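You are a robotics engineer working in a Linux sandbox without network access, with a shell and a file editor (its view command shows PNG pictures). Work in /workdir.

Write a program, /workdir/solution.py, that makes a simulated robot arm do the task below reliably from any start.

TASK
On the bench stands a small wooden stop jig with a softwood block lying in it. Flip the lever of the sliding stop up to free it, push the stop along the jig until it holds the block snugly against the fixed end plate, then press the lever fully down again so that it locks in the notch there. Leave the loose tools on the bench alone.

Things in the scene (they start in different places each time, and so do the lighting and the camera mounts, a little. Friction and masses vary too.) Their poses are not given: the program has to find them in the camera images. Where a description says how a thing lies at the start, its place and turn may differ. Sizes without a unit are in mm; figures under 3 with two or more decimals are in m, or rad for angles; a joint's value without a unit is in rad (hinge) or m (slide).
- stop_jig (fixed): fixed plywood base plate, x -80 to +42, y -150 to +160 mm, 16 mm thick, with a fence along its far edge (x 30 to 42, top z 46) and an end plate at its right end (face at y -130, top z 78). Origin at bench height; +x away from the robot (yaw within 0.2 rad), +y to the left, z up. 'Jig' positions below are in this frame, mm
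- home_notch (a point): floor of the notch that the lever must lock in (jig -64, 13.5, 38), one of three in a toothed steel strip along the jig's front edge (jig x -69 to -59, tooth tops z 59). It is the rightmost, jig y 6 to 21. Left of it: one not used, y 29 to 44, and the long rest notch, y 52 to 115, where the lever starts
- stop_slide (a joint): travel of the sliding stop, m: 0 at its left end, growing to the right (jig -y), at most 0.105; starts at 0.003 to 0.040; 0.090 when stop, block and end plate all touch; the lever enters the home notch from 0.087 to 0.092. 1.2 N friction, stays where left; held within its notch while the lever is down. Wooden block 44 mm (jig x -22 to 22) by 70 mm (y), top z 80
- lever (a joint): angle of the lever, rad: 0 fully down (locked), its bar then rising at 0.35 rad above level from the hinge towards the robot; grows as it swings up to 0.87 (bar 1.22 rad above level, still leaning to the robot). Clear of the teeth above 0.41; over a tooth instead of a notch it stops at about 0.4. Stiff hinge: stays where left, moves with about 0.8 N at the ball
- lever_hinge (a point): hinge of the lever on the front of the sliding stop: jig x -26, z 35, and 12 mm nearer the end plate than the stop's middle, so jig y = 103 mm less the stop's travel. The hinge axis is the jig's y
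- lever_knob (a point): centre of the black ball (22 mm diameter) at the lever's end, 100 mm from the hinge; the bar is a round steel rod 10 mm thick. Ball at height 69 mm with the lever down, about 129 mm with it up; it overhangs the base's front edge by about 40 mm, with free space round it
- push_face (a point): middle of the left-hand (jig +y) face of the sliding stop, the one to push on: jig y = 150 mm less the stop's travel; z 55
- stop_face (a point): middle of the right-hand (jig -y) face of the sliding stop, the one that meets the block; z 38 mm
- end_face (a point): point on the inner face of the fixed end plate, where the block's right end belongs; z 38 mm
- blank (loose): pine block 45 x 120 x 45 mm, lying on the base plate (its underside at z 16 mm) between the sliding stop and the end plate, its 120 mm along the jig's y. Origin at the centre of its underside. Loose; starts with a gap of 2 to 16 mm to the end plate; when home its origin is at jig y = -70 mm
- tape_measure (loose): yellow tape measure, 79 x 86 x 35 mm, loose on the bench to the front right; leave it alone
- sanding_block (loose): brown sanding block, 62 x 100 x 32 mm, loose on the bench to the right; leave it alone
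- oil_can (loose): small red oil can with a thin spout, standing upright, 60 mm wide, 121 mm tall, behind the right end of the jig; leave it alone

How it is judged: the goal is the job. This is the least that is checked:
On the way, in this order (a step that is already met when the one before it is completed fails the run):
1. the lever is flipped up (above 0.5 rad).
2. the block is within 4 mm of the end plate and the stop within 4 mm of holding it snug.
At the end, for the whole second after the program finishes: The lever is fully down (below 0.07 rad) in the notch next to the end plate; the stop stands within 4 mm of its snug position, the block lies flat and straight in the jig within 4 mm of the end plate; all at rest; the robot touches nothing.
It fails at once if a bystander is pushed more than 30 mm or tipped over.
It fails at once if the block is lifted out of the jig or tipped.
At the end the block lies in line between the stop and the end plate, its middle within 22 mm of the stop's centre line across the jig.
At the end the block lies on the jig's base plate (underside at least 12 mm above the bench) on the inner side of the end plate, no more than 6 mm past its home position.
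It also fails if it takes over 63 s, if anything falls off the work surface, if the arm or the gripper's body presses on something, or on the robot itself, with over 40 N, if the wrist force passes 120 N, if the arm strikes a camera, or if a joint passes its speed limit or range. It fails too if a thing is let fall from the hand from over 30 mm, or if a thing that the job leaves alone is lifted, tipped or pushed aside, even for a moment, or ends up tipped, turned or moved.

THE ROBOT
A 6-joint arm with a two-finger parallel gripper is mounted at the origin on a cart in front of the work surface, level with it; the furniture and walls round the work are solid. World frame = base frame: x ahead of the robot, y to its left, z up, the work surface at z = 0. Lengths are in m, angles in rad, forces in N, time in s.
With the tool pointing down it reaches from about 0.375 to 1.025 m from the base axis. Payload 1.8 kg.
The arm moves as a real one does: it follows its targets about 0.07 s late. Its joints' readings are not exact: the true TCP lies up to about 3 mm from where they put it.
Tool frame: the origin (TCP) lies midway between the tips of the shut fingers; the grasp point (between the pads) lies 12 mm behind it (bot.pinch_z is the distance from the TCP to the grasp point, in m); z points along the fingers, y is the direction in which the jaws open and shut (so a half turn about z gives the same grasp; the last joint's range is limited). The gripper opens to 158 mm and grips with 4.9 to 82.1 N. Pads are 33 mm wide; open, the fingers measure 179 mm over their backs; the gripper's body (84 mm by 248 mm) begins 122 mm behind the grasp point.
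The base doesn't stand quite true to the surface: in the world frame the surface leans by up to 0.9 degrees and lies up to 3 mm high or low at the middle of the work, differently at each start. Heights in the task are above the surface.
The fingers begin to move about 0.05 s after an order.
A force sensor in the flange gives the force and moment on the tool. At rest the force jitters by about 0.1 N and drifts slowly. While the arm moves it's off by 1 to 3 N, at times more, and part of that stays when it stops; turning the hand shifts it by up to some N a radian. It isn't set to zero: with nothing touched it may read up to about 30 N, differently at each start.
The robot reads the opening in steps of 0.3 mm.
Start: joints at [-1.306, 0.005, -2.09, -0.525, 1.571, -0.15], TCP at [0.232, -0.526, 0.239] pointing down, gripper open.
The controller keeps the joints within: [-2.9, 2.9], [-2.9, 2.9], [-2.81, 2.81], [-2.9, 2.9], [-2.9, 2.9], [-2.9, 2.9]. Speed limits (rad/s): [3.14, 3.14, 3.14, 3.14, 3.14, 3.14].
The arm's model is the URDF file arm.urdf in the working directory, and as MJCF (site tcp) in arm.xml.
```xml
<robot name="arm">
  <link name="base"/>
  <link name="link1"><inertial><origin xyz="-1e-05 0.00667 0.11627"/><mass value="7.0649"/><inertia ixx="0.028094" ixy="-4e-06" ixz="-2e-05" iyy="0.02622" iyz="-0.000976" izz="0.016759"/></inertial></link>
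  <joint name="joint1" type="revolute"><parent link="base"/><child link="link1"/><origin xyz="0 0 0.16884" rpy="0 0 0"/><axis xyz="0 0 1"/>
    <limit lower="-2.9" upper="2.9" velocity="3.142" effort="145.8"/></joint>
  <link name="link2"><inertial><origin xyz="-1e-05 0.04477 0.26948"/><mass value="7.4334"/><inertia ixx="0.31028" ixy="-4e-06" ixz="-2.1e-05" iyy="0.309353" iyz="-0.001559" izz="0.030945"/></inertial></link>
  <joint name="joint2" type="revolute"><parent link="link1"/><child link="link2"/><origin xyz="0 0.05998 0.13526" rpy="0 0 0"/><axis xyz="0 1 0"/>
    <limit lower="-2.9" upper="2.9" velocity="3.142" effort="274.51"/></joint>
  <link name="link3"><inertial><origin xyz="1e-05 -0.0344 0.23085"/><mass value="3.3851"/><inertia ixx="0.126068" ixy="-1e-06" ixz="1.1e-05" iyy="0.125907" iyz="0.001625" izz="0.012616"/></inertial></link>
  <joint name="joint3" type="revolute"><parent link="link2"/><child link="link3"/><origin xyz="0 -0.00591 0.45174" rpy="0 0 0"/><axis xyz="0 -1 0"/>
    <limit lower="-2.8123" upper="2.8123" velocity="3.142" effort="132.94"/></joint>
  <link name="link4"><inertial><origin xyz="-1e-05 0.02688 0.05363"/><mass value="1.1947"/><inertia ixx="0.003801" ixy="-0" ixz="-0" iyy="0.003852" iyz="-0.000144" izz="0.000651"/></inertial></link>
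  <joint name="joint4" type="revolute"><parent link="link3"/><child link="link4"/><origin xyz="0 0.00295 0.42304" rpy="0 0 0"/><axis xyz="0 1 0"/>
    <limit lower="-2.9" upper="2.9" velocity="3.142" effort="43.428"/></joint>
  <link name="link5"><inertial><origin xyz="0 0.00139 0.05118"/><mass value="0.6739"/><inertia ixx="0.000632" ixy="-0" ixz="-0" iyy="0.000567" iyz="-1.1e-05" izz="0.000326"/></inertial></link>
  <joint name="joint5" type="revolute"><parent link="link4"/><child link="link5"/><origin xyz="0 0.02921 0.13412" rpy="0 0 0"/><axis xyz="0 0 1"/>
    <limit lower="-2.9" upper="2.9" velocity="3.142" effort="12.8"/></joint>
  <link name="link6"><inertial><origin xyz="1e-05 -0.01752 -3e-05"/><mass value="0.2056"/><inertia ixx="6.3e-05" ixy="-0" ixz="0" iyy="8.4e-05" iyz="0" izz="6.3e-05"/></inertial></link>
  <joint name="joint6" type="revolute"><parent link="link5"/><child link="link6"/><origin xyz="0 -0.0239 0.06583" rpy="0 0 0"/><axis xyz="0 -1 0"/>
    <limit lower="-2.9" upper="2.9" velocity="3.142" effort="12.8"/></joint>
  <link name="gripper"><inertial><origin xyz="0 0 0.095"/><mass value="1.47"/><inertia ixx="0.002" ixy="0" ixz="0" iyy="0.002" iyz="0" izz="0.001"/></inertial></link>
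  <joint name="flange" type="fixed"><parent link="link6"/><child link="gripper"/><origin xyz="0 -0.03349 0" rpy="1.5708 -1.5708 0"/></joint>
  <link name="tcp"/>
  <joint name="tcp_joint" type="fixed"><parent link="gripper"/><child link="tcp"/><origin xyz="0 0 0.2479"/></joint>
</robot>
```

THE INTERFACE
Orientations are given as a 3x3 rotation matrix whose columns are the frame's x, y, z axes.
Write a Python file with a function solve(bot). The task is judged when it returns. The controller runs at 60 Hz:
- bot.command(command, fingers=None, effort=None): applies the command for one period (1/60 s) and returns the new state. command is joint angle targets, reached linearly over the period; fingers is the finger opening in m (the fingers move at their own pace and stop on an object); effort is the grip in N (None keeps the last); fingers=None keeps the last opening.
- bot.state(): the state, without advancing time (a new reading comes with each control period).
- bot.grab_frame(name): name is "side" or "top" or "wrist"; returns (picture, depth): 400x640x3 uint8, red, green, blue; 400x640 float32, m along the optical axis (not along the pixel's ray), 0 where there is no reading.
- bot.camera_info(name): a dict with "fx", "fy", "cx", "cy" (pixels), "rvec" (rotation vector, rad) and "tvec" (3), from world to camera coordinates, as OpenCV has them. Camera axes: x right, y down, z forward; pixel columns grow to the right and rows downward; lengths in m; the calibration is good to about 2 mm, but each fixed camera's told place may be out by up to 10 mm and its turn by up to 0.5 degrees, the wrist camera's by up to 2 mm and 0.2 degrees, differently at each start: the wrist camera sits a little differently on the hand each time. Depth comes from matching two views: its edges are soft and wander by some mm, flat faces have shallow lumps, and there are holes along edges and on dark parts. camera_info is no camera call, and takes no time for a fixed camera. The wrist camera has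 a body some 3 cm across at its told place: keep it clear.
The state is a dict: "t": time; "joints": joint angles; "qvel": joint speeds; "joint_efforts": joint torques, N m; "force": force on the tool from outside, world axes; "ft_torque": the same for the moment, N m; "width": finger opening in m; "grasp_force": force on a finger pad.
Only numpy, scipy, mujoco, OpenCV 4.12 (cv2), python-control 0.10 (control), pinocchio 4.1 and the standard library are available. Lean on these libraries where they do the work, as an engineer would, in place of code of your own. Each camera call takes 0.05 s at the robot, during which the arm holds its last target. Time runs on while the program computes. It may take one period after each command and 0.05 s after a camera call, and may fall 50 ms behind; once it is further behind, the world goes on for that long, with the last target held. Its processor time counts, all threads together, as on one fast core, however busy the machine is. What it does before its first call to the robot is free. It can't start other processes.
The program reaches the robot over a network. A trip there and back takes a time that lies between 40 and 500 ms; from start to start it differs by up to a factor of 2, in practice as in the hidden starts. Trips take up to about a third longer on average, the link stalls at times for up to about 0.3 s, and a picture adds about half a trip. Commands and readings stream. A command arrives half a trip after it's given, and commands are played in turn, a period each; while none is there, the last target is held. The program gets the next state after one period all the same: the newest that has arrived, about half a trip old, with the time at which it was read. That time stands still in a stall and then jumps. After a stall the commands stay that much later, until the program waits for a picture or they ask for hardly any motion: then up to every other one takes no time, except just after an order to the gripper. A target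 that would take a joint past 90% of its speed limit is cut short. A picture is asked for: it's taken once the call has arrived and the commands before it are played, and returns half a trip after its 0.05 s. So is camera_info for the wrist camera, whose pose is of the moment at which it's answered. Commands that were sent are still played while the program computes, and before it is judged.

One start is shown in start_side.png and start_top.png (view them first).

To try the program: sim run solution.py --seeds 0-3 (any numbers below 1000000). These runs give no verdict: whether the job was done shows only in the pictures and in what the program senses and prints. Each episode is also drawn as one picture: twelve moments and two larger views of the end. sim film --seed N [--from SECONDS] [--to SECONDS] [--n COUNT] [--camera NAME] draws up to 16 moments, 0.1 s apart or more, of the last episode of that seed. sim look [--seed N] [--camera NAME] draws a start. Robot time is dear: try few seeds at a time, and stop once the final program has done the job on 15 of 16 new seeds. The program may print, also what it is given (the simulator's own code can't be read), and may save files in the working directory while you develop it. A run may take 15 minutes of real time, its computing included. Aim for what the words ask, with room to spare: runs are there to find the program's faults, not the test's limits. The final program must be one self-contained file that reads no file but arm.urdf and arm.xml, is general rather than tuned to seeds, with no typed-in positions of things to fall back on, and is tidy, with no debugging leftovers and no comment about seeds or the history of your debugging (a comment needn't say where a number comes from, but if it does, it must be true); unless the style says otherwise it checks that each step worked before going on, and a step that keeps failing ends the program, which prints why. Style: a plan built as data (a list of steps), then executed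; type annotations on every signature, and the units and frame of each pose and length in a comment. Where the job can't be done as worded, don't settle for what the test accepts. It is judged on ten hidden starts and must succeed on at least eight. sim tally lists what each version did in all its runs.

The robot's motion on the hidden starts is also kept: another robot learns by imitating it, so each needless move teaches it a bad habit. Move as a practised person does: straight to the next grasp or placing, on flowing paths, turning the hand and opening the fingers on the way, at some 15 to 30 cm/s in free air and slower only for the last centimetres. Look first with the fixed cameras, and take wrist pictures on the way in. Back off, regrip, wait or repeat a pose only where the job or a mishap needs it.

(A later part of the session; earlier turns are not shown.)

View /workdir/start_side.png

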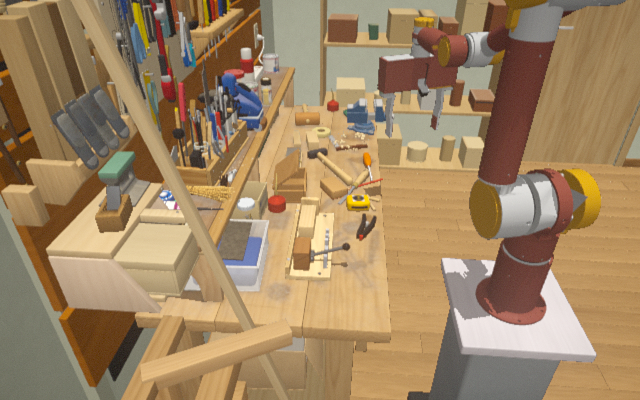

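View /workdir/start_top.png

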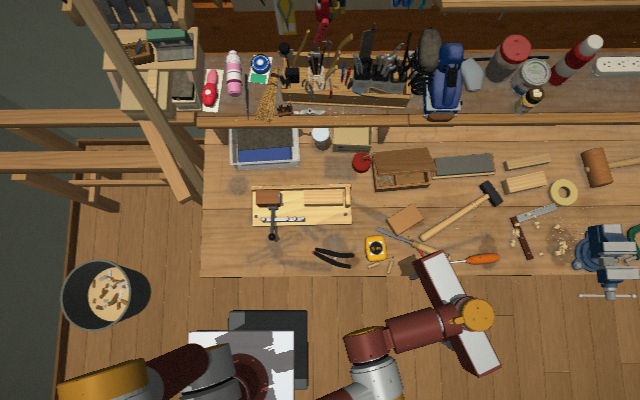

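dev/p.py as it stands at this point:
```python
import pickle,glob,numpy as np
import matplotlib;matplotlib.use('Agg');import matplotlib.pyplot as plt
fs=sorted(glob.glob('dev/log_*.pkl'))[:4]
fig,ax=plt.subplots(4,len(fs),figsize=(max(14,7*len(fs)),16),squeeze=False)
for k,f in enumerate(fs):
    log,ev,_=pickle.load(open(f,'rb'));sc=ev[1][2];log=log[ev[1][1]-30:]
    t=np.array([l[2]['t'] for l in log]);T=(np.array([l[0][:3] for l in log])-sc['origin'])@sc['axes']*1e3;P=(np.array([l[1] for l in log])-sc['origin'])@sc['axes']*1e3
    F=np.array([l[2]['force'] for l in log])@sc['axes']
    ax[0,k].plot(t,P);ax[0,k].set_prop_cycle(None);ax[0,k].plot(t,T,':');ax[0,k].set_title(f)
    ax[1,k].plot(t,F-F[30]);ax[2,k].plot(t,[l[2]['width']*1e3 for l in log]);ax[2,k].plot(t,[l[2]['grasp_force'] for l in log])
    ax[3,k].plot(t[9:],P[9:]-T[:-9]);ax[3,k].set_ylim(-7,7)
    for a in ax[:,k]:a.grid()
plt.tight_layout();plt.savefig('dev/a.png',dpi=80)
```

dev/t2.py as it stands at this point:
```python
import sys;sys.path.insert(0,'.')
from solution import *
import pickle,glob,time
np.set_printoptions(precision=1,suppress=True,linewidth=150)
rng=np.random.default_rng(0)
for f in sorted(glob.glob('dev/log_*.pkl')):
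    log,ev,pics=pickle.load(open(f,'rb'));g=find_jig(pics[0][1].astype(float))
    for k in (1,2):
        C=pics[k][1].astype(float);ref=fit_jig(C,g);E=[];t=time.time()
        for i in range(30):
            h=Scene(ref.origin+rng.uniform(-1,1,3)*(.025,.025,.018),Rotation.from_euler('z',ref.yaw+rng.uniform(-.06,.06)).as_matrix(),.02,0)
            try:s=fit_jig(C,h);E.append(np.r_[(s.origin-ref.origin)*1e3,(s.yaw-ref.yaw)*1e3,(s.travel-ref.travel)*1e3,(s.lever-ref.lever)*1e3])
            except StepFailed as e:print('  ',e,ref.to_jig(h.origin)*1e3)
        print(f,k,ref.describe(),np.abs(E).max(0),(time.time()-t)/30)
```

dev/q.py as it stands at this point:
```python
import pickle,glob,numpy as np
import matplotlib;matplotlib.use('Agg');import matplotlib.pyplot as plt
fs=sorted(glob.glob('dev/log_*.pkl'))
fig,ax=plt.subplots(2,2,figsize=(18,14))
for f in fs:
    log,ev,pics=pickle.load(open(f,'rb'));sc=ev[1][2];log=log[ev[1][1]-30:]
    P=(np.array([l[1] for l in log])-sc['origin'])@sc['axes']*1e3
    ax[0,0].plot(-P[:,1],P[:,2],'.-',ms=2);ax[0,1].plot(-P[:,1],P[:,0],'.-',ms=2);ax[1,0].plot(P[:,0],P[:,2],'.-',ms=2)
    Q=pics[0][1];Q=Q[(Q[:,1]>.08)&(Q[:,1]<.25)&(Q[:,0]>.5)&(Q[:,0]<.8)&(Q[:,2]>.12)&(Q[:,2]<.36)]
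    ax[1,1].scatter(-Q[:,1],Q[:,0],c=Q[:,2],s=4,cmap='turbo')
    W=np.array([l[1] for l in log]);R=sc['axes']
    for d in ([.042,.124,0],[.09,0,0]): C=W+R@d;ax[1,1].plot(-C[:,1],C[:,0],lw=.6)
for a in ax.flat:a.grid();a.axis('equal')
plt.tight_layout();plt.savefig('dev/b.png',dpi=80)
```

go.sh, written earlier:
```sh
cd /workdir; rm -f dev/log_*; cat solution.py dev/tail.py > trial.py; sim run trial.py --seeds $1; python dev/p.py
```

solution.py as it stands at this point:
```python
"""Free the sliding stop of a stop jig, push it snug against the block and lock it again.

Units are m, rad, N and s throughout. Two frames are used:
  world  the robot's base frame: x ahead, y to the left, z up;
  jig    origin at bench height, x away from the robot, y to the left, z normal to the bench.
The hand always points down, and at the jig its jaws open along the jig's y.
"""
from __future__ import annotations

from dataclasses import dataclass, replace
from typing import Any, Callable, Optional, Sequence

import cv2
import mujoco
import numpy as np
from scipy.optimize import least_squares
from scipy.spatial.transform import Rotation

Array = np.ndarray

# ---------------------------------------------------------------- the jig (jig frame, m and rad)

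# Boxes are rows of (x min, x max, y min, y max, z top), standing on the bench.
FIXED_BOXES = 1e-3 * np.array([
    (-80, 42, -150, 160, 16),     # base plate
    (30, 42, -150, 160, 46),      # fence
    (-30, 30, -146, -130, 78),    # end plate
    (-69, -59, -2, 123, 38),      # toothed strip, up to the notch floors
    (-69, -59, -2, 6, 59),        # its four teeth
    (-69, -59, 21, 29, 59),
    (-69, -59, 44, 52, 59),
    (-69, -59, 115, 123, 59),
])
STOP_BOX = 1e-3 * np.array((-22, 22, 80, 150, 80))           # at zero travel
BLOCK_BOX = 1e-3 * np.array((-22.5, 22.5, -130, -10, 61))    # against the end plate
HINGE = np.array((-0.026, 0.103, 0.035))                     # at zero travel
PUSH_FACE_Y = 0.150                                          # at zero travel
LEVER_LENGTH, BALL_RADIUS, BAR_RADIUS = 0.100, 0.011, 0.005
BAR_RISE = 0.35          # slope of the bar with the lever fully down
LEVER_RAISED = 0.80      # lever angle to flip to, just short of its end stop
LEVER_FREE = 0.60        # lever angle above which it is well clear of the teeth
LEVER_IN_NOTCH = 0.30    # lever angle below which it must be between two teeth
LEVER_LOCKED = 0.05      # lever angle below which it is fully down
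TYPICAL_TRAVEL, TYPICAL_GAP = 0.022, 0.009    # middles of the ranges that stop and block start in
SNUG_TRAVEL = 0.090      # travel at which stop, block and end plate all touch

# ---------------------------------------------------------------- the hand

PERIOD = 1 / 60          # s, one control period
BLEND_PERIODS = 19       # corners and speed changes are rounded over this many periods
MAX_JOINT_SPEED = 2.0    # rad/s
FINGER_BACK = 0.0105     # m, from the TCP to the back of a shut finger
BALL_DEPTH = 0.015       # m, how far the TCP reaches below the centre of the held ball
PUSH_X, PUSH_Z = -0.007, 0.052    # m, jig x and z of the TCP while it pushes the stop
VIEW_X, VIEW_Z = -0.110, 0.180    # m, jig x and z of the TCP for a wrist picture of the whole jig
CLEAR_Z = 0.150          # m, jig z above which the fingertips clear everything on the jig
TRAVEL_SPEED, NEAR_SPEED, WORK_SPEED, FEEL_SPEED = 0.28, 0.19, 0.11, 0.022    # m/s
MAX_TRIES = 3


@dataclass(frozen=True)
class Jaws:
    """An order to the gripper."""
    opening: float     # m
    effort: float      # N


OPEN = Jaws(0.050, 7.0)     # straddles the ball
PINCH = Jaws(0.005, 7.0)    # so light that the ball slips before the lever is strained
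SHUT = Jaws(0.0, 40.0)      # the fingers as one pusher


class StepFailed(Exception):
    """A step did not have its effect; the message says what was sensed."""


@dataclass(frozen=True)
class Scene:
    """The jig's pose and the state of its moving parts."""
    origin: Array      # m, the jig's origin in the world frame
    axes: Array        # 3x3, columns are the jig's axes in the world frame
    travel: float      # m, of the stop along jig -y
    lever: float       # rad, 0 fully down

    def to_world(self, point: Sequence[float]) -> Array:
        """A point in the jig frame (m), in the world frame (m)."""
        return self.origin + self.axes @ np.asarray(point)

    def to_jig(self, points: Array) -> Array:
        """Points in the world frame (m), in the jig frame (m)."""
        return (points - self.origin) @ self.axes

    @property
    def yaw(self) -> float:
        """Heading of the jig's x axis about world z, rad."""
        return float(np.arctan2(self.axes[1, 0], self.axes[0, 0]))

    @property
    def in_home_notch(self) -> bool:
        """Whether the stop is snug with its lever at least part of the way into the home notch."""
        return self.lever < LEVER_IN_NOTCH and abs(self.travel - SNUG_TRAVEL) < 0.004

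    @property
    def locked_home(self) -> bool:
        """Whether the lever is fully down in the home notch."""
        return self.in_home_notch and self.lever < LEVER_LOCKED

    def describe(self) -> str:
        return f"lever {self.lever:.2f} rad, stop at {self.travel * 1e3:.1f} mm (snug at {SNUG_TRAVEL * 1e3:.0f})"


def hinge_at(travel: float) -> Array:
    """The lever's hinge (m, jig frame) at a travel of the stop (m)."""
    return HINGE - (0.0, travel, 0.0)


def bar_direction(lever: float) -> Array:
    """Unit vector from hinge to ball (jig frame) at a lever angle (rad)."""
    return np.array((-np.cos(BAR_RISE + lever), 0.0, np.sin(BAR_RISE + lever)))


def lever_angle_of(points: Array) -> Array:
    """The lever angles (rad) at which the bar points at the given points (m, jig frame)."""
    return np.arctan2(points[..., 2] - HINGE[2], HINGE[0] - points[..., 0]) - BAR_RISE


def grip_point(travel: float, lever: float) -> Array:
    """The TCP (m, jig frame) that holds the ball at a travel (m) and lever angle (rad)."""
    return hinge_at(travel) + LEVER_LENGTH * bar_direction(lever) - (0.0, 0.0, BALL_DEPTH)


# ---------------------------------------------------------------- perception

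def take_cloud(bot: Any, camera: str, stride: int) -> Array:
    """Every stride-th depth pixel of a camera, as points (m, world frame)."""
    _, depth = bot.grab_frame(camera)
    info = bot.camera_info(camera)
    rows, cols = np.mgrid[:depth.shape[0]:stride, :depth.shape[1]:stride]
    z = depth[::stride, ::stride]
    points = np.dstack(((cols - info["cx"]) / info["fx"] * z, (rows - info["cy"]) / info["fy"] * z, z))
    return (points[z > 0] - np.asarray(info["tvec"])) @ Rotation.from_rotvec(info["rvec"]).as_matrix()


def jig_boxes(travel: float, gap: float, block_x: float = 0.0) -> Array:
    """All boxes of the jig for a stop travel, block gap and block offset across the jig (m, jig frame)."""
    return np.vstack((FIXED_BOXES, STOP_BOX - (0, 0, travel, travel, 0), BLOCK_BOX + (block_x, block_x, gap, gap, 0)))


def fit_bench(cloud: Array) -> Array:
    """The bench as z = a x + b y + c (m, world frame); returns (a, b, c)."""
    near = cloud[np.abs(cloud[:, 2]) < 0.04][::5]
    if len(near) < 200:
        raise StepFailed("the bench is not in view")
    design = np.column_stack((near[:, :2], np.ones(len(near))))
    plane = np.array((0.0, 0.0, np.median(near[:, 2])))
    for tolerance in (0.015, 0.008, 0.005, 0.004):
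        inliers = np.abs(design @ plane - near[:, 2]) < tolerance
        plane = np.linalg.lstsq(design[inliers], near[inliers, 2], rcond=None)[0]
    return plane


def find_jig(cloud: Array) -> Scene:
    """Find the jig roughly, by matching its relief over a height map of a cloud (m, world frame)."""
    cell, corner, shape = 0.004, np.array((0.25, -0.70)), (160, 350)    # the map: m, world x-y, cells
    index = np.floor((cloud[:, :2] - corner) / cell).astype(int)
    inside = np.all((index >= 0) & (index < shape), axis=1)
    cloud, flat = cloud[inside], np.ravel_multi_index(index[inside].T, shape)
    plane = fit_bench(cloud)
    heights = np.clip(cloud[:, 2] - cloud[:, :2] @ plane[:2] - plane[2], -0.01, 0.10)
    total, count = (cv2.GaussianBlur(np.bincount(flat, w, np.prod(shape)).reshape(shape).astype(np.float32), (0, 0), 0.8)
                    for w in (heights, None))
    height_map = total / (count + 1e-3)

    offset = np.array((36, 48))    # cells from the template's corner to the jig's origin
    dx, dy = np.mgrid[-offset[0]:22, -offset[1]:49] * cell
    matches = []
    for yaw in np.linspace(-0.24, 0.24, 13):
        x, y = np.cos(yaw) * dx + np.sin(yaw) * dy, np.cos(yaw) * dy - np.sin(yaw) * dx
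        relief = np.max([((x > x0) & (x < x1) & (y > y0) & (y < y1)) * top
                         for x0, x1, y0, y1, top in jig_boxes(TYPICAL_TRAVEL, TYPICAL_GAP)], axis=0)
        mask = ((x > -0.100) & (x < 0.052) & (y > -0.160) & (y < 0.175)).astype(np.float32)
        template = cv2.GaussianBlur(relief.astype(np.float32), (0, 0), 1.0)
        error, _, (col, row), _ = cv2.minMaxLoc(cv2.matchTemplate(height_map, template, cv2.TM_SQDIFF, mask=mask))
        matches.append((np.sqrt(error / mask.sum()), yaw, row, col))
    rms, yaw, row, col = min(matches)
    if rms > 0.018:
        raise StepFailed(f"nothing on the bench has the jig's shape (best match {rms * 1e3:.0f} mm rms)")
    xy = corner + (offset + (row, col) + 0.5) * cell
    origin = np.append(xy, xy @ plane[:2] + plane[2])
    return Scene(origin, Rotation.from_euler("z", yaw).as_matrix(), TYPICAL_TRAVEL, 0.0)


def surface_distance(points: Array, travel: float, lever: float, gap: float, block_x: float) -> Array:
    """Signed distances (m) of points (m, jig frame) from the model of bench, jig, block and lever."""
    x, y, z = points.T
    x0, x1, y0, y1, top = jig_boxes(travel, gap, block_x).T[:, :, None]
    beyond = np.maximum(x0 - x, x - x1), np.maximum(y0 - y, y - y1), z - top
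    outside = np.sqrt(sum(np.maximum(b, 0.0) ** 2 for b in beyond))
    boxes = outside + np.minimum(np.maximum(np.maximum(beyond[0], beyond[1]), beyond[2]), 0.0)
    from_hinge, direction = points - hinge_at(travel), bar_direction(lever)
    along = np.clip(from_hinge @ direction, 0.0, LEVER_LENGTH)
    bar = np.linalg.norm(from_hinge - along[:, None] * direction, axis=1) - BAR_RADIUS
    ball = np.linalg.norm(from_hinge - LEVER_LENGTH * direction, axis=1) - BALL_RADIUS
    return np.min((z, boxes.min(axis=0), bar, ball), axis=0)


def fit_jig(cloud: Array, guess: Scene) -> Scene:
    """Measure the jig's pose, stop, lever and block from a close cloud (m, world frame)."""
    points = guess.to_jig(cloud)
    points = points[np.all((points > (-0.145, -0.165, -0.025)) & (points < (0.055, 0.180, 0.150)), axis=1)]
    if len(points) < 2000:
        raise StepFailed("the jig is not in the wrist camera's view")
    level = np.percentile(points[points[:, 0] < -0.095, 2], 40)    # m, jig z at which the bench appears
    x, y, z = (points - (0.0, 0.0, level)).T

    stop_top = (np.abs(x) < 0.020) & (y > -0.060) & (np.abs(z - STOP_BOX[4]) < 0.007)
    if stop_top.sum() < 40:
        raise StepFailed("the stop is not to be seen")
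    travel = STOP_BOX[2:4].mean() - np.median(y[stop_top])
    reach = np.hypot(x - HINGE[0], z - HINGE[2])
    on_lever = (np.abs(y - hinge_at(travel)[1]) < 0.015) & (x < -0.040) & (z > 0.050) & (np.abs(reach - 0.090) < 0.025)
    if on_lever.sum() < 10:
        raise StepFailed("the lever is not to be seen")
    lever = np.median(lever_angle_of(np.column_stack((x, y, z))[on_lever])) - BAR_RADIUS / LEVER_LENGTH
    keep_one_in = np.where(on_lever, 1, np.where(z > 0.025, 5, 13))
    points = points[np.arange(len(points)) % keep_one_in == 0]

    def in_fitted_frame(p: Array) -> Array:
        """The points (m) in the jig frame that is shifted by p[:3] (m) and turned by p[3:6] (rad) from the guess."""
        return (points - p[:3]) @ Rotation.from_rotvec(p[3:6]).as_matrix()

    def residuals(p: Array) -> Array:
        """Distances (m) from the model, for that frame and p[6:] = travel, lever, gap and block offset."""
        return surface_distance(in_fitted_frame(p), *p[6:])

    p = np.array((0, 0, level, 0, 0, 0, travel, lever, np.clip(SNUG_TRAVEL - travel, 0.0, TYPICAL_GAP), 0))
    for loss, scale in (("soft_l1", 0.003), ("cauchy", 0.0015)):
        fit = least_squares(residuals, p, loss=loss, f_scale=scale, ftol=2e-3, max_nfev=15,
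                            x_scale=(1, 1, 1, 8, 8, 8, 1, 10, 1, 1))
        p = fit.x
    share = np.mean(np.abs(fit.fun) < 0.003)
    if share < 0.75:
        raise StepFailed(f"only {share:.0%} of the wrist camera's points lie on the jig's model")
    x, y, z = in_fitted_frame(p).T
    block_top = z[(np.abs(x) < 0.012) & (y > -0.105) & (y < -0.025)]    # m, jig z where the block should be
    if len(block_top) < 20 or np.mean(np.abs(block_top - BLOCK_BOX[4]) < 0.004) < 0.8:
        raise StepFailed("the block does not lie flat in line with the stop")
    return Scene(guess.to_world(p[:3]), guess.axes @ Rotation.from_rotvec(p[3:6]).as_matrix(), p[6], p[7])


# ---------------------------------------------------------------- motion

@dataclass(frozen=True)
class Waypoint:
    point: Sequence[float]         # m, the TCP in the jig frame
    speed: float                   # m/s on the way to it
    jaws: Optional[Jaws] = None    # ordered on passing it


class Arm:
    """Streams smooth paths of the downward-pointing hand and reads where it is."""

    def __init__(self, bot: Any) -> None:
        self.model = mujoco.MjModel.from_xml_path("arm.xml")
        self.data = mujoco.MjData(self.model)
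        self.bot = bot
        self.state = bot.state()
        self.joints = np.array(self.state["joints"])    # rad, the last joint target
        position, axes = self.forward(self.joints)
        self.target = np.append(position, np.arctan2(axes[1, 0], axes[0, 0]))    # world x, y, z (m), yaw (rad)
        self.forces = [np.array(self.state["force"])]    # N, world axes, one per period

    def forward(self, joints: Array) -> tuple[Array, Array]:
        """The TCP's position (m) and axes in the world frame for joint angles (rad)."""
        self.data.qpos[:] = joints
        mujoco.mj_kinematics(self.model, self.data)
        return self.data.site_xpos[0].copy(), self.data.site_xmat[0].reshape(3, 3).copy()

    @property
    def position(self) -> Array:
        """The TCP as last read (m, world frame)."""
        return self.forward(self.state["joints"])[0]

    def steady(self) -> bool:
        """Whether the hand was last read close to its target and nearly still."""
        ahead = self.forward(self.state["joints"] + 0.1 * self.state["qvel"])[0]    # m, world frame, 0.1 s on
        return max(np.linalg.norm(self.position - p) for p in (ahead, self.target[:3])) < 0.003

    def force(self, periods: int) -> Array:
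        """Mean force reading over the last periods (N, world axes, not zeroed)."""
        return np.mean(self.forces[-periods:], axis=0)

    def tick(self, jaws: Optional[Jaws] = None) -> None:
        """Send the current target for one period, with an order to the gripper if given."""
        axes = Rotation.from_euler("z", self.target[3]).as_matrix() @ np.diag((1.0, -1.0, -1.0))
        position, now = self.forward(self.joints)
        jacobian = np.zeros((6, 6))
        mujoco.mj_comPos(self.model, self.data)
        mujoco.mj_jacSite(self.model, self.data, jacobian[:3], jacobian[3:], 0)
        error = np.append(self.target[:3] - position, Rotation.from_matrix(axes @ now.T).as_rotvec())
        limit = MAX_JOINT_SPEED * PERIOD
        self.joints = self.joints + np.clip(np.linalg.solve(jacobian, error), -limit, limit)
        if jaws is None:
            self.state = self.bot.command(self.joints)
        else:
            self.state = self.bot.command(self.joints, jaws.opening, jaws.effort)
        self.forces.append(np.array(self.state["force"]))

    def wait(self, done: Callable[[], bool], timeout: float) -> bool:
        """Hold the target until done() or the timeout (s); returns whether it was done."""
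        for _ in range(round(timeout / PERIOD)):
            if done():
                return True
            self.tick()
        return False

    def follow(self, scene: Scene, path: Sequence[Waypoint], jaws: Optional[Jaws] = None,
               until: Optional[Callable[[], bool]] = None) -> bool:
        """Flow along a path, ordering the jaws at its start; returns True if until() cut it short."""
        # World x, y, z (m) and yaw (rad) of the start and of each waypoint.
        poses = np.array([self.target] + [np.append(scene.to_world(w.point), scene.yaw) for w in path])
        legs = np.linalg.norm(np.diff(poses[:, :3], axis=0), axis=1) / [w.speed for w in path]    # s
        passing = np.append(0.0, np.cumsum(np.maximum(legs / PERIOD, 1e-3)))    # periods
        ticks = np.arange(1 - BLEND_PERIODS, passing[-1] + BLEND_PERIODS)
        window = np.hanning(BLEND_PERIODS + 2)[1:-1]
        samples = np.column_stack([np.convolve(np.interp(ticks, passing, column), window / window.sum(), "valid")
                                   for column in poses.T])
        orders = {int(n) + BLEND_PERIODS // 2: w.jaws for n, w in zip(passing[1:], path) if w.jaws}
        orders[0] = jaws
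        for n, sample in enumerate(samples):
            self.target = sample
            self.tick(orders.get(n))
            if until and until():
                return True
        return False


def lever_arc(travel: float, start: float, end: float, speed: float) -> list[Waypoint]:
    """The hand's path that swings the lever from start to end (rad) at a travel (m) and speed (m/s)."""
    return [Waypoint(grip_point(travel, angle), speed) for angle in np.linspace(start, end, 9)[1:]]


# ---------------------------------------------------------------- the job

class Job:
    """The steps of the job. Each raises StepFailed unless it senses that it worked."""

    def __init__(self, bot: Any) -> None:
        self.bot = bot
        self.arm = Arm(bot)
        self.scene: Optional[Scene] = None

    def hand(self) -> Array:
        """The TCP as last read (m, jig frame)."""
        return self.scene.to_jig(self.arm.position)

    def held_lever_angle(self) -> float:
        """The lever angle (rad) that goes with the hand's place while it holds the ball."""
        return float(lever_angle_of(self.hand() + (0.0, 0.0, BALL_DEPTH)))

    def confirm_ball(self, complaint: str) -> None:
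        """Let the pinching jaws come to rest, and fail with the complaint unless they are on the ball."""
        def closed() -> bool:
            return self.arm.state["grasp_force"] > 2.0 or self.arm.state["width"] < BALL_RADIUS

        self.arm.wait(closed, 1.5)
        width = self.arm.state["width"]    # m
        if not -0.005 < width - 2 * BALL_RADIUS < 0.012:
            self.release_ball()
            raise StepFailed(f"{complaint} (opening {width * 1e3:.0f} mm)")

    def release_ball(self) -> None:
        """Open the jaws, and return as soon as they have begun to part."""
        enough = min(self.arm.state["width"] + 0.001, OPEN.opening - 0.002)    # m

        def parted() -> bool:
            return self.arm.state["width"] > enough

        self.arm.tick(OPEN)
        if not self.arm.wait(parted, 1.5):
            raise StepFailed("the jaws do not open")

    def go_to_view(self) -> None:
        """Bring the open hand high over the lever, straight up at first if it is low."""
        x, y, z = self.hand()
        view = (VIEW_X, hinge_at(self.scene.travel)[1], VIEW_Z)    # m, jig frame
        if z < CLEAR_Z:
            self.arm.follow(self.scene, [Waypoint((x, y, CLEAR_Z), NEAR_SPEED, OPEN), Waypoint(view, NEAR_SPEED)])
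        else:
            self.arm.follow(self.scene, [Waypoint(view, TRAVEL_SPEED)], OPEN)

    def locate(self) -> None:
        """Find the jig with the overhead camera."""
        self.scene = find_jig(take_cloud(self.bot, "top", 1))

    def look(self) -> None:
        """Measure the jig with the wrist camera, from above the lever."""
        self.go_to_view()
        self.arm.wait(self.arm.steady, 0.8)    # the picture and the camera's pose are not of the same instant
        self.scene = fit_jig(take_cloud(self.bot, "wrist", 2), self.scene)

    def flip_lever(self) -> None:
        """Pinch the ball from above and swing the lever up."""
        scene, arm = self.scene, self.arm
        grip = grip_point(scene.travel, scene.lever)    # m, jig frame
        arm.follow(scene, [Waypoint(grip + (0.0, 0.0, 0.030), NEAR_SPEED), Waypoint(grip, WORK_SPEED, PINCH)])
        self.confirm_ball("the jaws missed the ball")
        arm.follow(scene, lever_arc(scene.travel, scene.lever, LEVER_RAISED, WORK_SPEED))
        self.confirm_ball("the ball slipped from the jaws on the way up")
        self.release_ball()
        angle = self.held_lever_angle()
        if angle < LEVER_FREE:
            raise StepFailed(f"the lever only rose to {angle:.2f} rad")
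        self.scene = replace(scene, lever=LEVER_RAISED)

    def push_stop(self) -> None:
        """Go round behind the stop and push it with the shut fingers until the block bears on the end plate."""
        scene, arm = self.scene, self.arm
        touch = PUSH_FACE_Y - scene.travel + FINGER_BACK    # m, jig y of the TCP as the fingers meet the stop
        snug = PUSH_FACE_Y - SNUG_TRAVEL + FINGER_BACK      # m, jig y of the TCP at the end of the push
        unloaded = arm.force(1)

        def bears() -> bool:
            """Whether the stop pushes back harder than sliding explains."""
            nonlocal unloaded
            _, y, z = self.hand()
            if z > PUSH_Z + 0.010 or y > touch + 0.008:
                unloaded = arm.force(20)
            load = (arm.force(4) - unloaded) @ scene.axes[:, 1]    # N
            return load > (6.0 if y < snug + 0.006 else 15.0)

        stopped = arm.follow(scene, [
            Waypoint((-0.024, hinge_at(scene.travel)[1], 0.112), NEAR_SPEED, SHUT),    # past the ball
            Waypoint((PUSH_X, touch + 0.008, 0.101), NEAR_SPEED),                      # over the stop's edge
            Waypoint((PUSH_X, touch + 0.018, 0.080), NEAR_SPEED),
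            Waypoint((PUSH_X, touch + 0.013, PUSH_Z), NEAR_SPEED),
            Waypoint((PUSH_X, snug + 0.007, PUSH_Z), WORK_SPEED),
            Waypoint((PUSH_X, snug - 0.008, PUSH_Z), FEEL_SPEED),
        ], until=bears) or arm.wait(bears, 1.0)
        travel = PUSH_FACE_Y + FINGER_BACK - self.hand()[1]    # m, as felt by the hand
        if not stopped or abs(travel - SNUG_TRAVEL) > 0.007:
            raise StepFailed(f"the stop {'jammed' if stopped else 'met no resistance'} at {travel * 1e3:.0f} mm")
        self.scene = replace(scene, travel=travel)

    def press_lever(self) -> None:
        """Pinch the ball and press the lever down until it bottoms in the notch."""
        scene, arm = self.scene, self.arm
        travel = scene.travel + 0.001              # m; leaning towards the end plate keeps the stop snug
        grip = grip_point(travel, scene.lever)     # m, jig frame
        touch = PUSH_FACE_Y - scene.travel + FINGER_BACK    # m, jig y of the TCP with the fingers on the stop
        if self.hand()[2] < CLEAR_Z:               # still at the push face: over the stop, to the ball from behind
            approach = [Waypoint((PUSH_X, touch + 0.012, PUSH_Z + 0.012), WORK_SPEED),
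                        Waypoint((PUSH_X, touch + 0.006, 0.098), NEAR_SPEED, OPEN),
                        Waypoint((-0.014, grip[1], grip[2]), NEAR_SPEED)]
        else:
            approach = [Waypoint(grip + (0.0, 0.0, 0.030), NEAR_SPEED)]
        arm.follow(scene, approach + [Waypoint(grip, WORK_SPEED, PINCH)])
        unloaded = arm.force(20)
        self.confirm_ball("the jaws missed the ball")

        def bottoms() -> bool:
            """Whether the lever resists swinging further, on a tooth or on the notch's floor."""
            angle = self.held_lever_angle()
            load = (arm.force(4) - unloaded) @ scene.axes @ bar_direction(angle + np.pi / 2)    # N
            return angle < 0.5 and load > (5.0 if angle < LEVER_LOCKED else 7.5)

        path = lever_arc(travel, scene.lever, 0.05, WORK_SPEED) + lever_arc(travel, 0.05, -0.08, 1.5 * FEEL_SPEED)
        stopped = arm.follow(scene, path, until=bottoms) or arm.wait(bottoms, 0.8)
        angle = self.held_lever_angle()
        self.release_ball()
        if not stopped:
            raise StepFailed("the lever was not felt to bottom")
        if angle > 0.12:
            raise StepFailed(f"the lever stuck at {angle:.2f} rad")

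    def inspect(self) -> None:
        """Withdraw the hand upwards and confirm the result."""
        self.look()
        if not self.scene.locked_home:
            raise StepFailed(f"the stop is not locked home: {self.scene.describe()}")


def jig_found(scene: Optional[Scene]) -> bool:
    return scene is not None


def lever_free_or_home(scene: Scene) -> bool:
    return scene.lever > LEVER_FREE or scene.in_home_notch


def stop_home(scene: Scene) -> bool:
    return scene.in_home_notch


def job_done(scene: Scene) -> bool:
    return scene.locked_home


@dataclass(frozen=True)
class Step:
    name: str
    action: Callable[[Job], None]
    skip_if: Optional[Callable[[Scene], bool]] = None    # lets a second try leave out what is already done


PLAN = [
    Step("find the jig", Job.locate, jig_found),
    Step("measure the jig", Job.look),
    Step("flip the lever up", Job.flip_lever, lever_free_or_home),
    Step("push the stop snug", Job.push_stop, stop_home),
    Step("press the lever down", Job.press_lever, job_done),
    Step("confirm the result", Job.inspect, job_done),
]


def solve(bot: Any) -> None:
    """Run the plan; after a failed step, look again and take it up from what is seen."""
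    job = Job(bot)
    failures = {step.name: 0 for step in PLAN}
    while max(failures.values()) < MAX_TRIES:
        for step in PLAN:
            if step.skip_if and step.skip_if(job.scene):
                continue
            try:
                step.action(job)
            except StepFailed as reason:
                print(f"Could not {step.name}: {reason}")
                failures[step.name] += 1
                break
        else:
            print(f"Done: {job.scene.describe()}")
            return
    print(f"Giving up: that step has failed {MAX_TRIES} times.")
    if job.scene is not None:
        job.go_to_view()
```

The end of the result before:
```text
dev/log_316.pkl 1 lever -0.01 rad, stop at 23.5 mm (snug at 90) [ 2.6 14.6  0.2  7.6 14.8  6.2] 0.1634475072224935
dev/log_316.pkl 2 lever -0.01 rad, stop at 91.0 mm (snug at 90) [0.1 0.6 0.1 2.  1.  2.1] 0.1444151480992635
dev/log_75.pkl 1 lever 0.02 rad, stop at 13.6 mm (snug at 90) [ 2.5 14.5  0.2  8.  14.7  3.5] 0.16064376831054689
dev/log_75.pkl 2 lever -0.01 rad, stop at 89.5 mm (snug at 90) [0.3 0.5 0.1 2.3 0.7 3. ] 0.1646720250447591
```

```bash
cd /workdir; python - <<'E'
s=open('solution.py').read()
a=s.index('    p = np.array((0, 0, level');b=s.index('    share = np.mean')
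s=s[:a]+'''    def misfit(p: Array) -> float:
        """Mean distance (m) from the model, with outliers capped."""
        return float(np.minimum(np.abs(residuals(p)), 0.005).mean())

    def refine(p: Array, loss: str, scale: float) -> Array:
        """The robust least-squares fit from p, for a scipy loss and its scale (m)."""
        return least_squares(residuals, p, loss=loss, f_scale=scale, ftol=2e-3, max_nfev=12,
                             x_scale=(1, 1, 1, 8, 8, 8, 1, 10, 1, 1)).x

    p = refine(np.array((0, 0, level, 0, 0, 0, travel, lever, TYPICAL_GAP, 0)), "soft_l1", 0.003)
    # Along the jig the fit has false minima: try sliding the jig under the stop, with or without the block.
    slides = np.array(((0, 1, 0, 0, 0, 0, 1, 0, 0, 0), (0, 1, 0, 0, 0, 0, 1, 0, -1, 0)))
    p = min((p + shift * slide for slide in slides for shift in np.linspace(-0.028, 0.028, 15)), key=misfit)
    p = refine(p, "cauchy", 0.0015)
'''+s[b:]
s=s.replace("np.abs(fit.fun)","np.abs(residuals(p))").replace("(-0.145, -0.165, -0.025)) & (points < (0.055, 0.180, 0.150)","(-0.145, -0.175, -0.025)) & (points < (0.055, 0.190, 0.150)")
open('solution.py','w').write(s)
E
OMP_NUM_THREADS=1 python dev/t2.py
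```

```text
dev/log_316.pkl 1 lever -0.01 rad, stop at 23.8 mm (snug at 90) [0.4 0.4 0.  3.  1.1 4.2] 0.20802022616068522
dev/log_316.pkl 2 lever -0.01 rad, stop at 90.5 mm (snug at 90) [0.2 0.5 0.1 1.9 0.6 3.2] 0.20654389063517253
dev/log_75.pkl 1 lever 0.02 rad, stop at 13.2 mm (snug at 90) [0.8 0.4 0.1 8.3 1.1 2.3] 0.17719956239064535
dev/log_75.pkl 2 lever -0.01 rad, stop at 89.8 mm (snug at 90) [0.4 0.5 0.1 3.5 0.7 2.7] 0.22358388900756837
```

```bash
cd /workdir; sh dev/go.sh 10-13; python dev/q.py
```

View /workdir/dev/a.png

View /workdir/dev/b.png

```text
seed 10: ran (14.79 s, 0.17 s of it while the program computed)
  peaks (forces smoothed over 0.04 s; joint_speed as a share of its limit): {'wrist_N': 17.55, 'joint_speed': 0.21}
  printed:
    0.00 find the jig lever 0.00 rad, stop at 22.0 mm (snug at 90) [ 5.88e-01 -2.22e-01  1.00e-04] -0.12
    2.42 measure the jig lever 0.03 rad, stop at 18.3 mm (snug at 90) [ 0.5866 -0.2213 -0.0035] -0.141
    5.38 flip the lever up lever 0.80 rad, stop at 18.3 mm (snug at 90) [ 0.5866 -0.2213 -0.0035] -0.141
    7.99 push the stop snug lever 0.80 rad, stop at 91.4 mm (snug at 90) [ 0.5866 -0.2213 -0.0035] -0.141
    11.35 press the lever down lever 0.80 rad, stop at 91.4 mm (snug at 90) [ 0.5866 -0.2213 -0.0035] -0.141
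    13.10 confirm the result lever -0.01 rad, stop at 90.2 mm (snug at 90) [ 0.5869 -0.2205 -0.0022] -0.141
    Done: lever -0.01 rad, stop at 90.2 mm (snug at 90)
seed 11: ran (13.99 s, 0.17 s of it while the program computed)
  peaks (forces smoothed over 0.04 s; joint_speed as a share of its limit): {'wrist_N': 18.67, 'joint_speed': 0.28}
  printed:
    0.00 find the jig lever 0.00 rad, stop at 22.0 mm (snug at 90) [ 0.512  -0.174  -0.0028] -0.2
    2.45 measure the jig lever 0.01 rad, stop at 38.2 mm (snug at 90) [ 0.5209 -0.1675 -0.0072] -0.191
    5.28 flip the lever up lever 0.80 rad, stop at 38.2 mm (snug at 90) [ 0.5209 -0.1675 -0.0072] -0.191
    7.53 push the stop snug lever 0.80 rad, stop at 88.0 mm (snug at 90) [ 0.5209 -0.1675 -0.0072] -0.191
    10.93 press the lever down lever 0.80 rad, stop at 88.0 mm (snug at 90) [ 0.5209 -0.1675 -0.0072] -0.191
    12.43 confirm the result lever -0.00 rad, stop at 89.4 mm (snug at 90) [ 0.5217 -0.1672 -0.0057] -0.19
    Done: lever -0.00 rad, stop at 89.4 mm (snug at 90)
seed 12: ran (13.55 s, 0.05 s of it while the program computed)
  peaks (forces smoothed over 0.04 s; joint_speed as a share of its limit): {'wrist_N': 23.29, 'joint_speed': 0.25}
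  printed:
    0.00 find the jig lever 0.00 rad, stop at 22.0 mm (snug at 90) [ 0.536  -0.206  -0.0009] 0.12
    2.02 measure the jig lever -0.00 rad, stop at 18.1 mm (snug at 90) [ 0.5347 -0.2116  0.0007] 0.152
    4.87 flip the lever up lever 0.80 rad, stop at 18.1 mm (snug at 90) [ 0.5347 -0.2116  0.0007] 0.152
    7.37 push the stop snug lever 0.80 rad, stop at 91.5 mm (snug at 90) [ 0.5347 -0.2116  0.0007] 0.152
    10.54 press the lever down lever 0.80 rad, stop at 91.5 mm (snug at 90) [ 0.5347 -0.2116  0.0007] 0.152
    11.96 confirm the result lever -0.01 rad, stop at 91.2 mm (snug at 90) [ 0.5359 -0.2115  0.0032] 0.153
    Done: lever -0.01 rad, stop at 91.2 mm (snug at 90)
seed 13: ran (14.43 s, 0.18 s of it while the program computed)
  peaks (forces smoothed over 0.04 s; joint_speed as a share of its limit): {'wrist_N': 21.74, 'joint_speed': 0.27}
  printed:
    0.00 find the jig lever 0.00 rad, stop at 22.0 mm (snug at 90) [ 0.564  -0.082   0.0087] -0.04
    2.73 measure the jig lever 0.02 rad, stop at 22.4 mm (snug at 90) [ 0.5529 -0.0855 -0.0023] -0.01
    5.57 flip the lever up lever 0.80 rad, stop at 22.4 mm (snug at 90) [ 0.5529 -0.0855 -0.0023] -0.01
    7.87 push the stop snug lever 0.80 rad, stop at 86.8 mm (snug at 90) [ 0.5529 -0.0855 -0.0023] -0.01
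    11.25 press the lever down lever 0.80 rad, stop at 86.8 mm (snug at 90) [ 0.5529 -0.0855 -0.0023] -0.01
    12.75 confirm the result lever -0.01 rad, stop at 90.3 mm (snug at 90) [ 0.5533 -0.0834 -0.0012] -0.01
    Done: lever -0.01 rad, stop at 90.3 mm (snug at 90)
seed 10 drawn, picture: /workdir/pics/film_13_10.png
seed 11 drawn, picture: /workdir/pics/film_13_11.png
seed 12 drawn, picture: /workdir/pics/film_13_12.png
seed 13 drawn, picture: /workdir/pics/film_13_13.png
4 run
```

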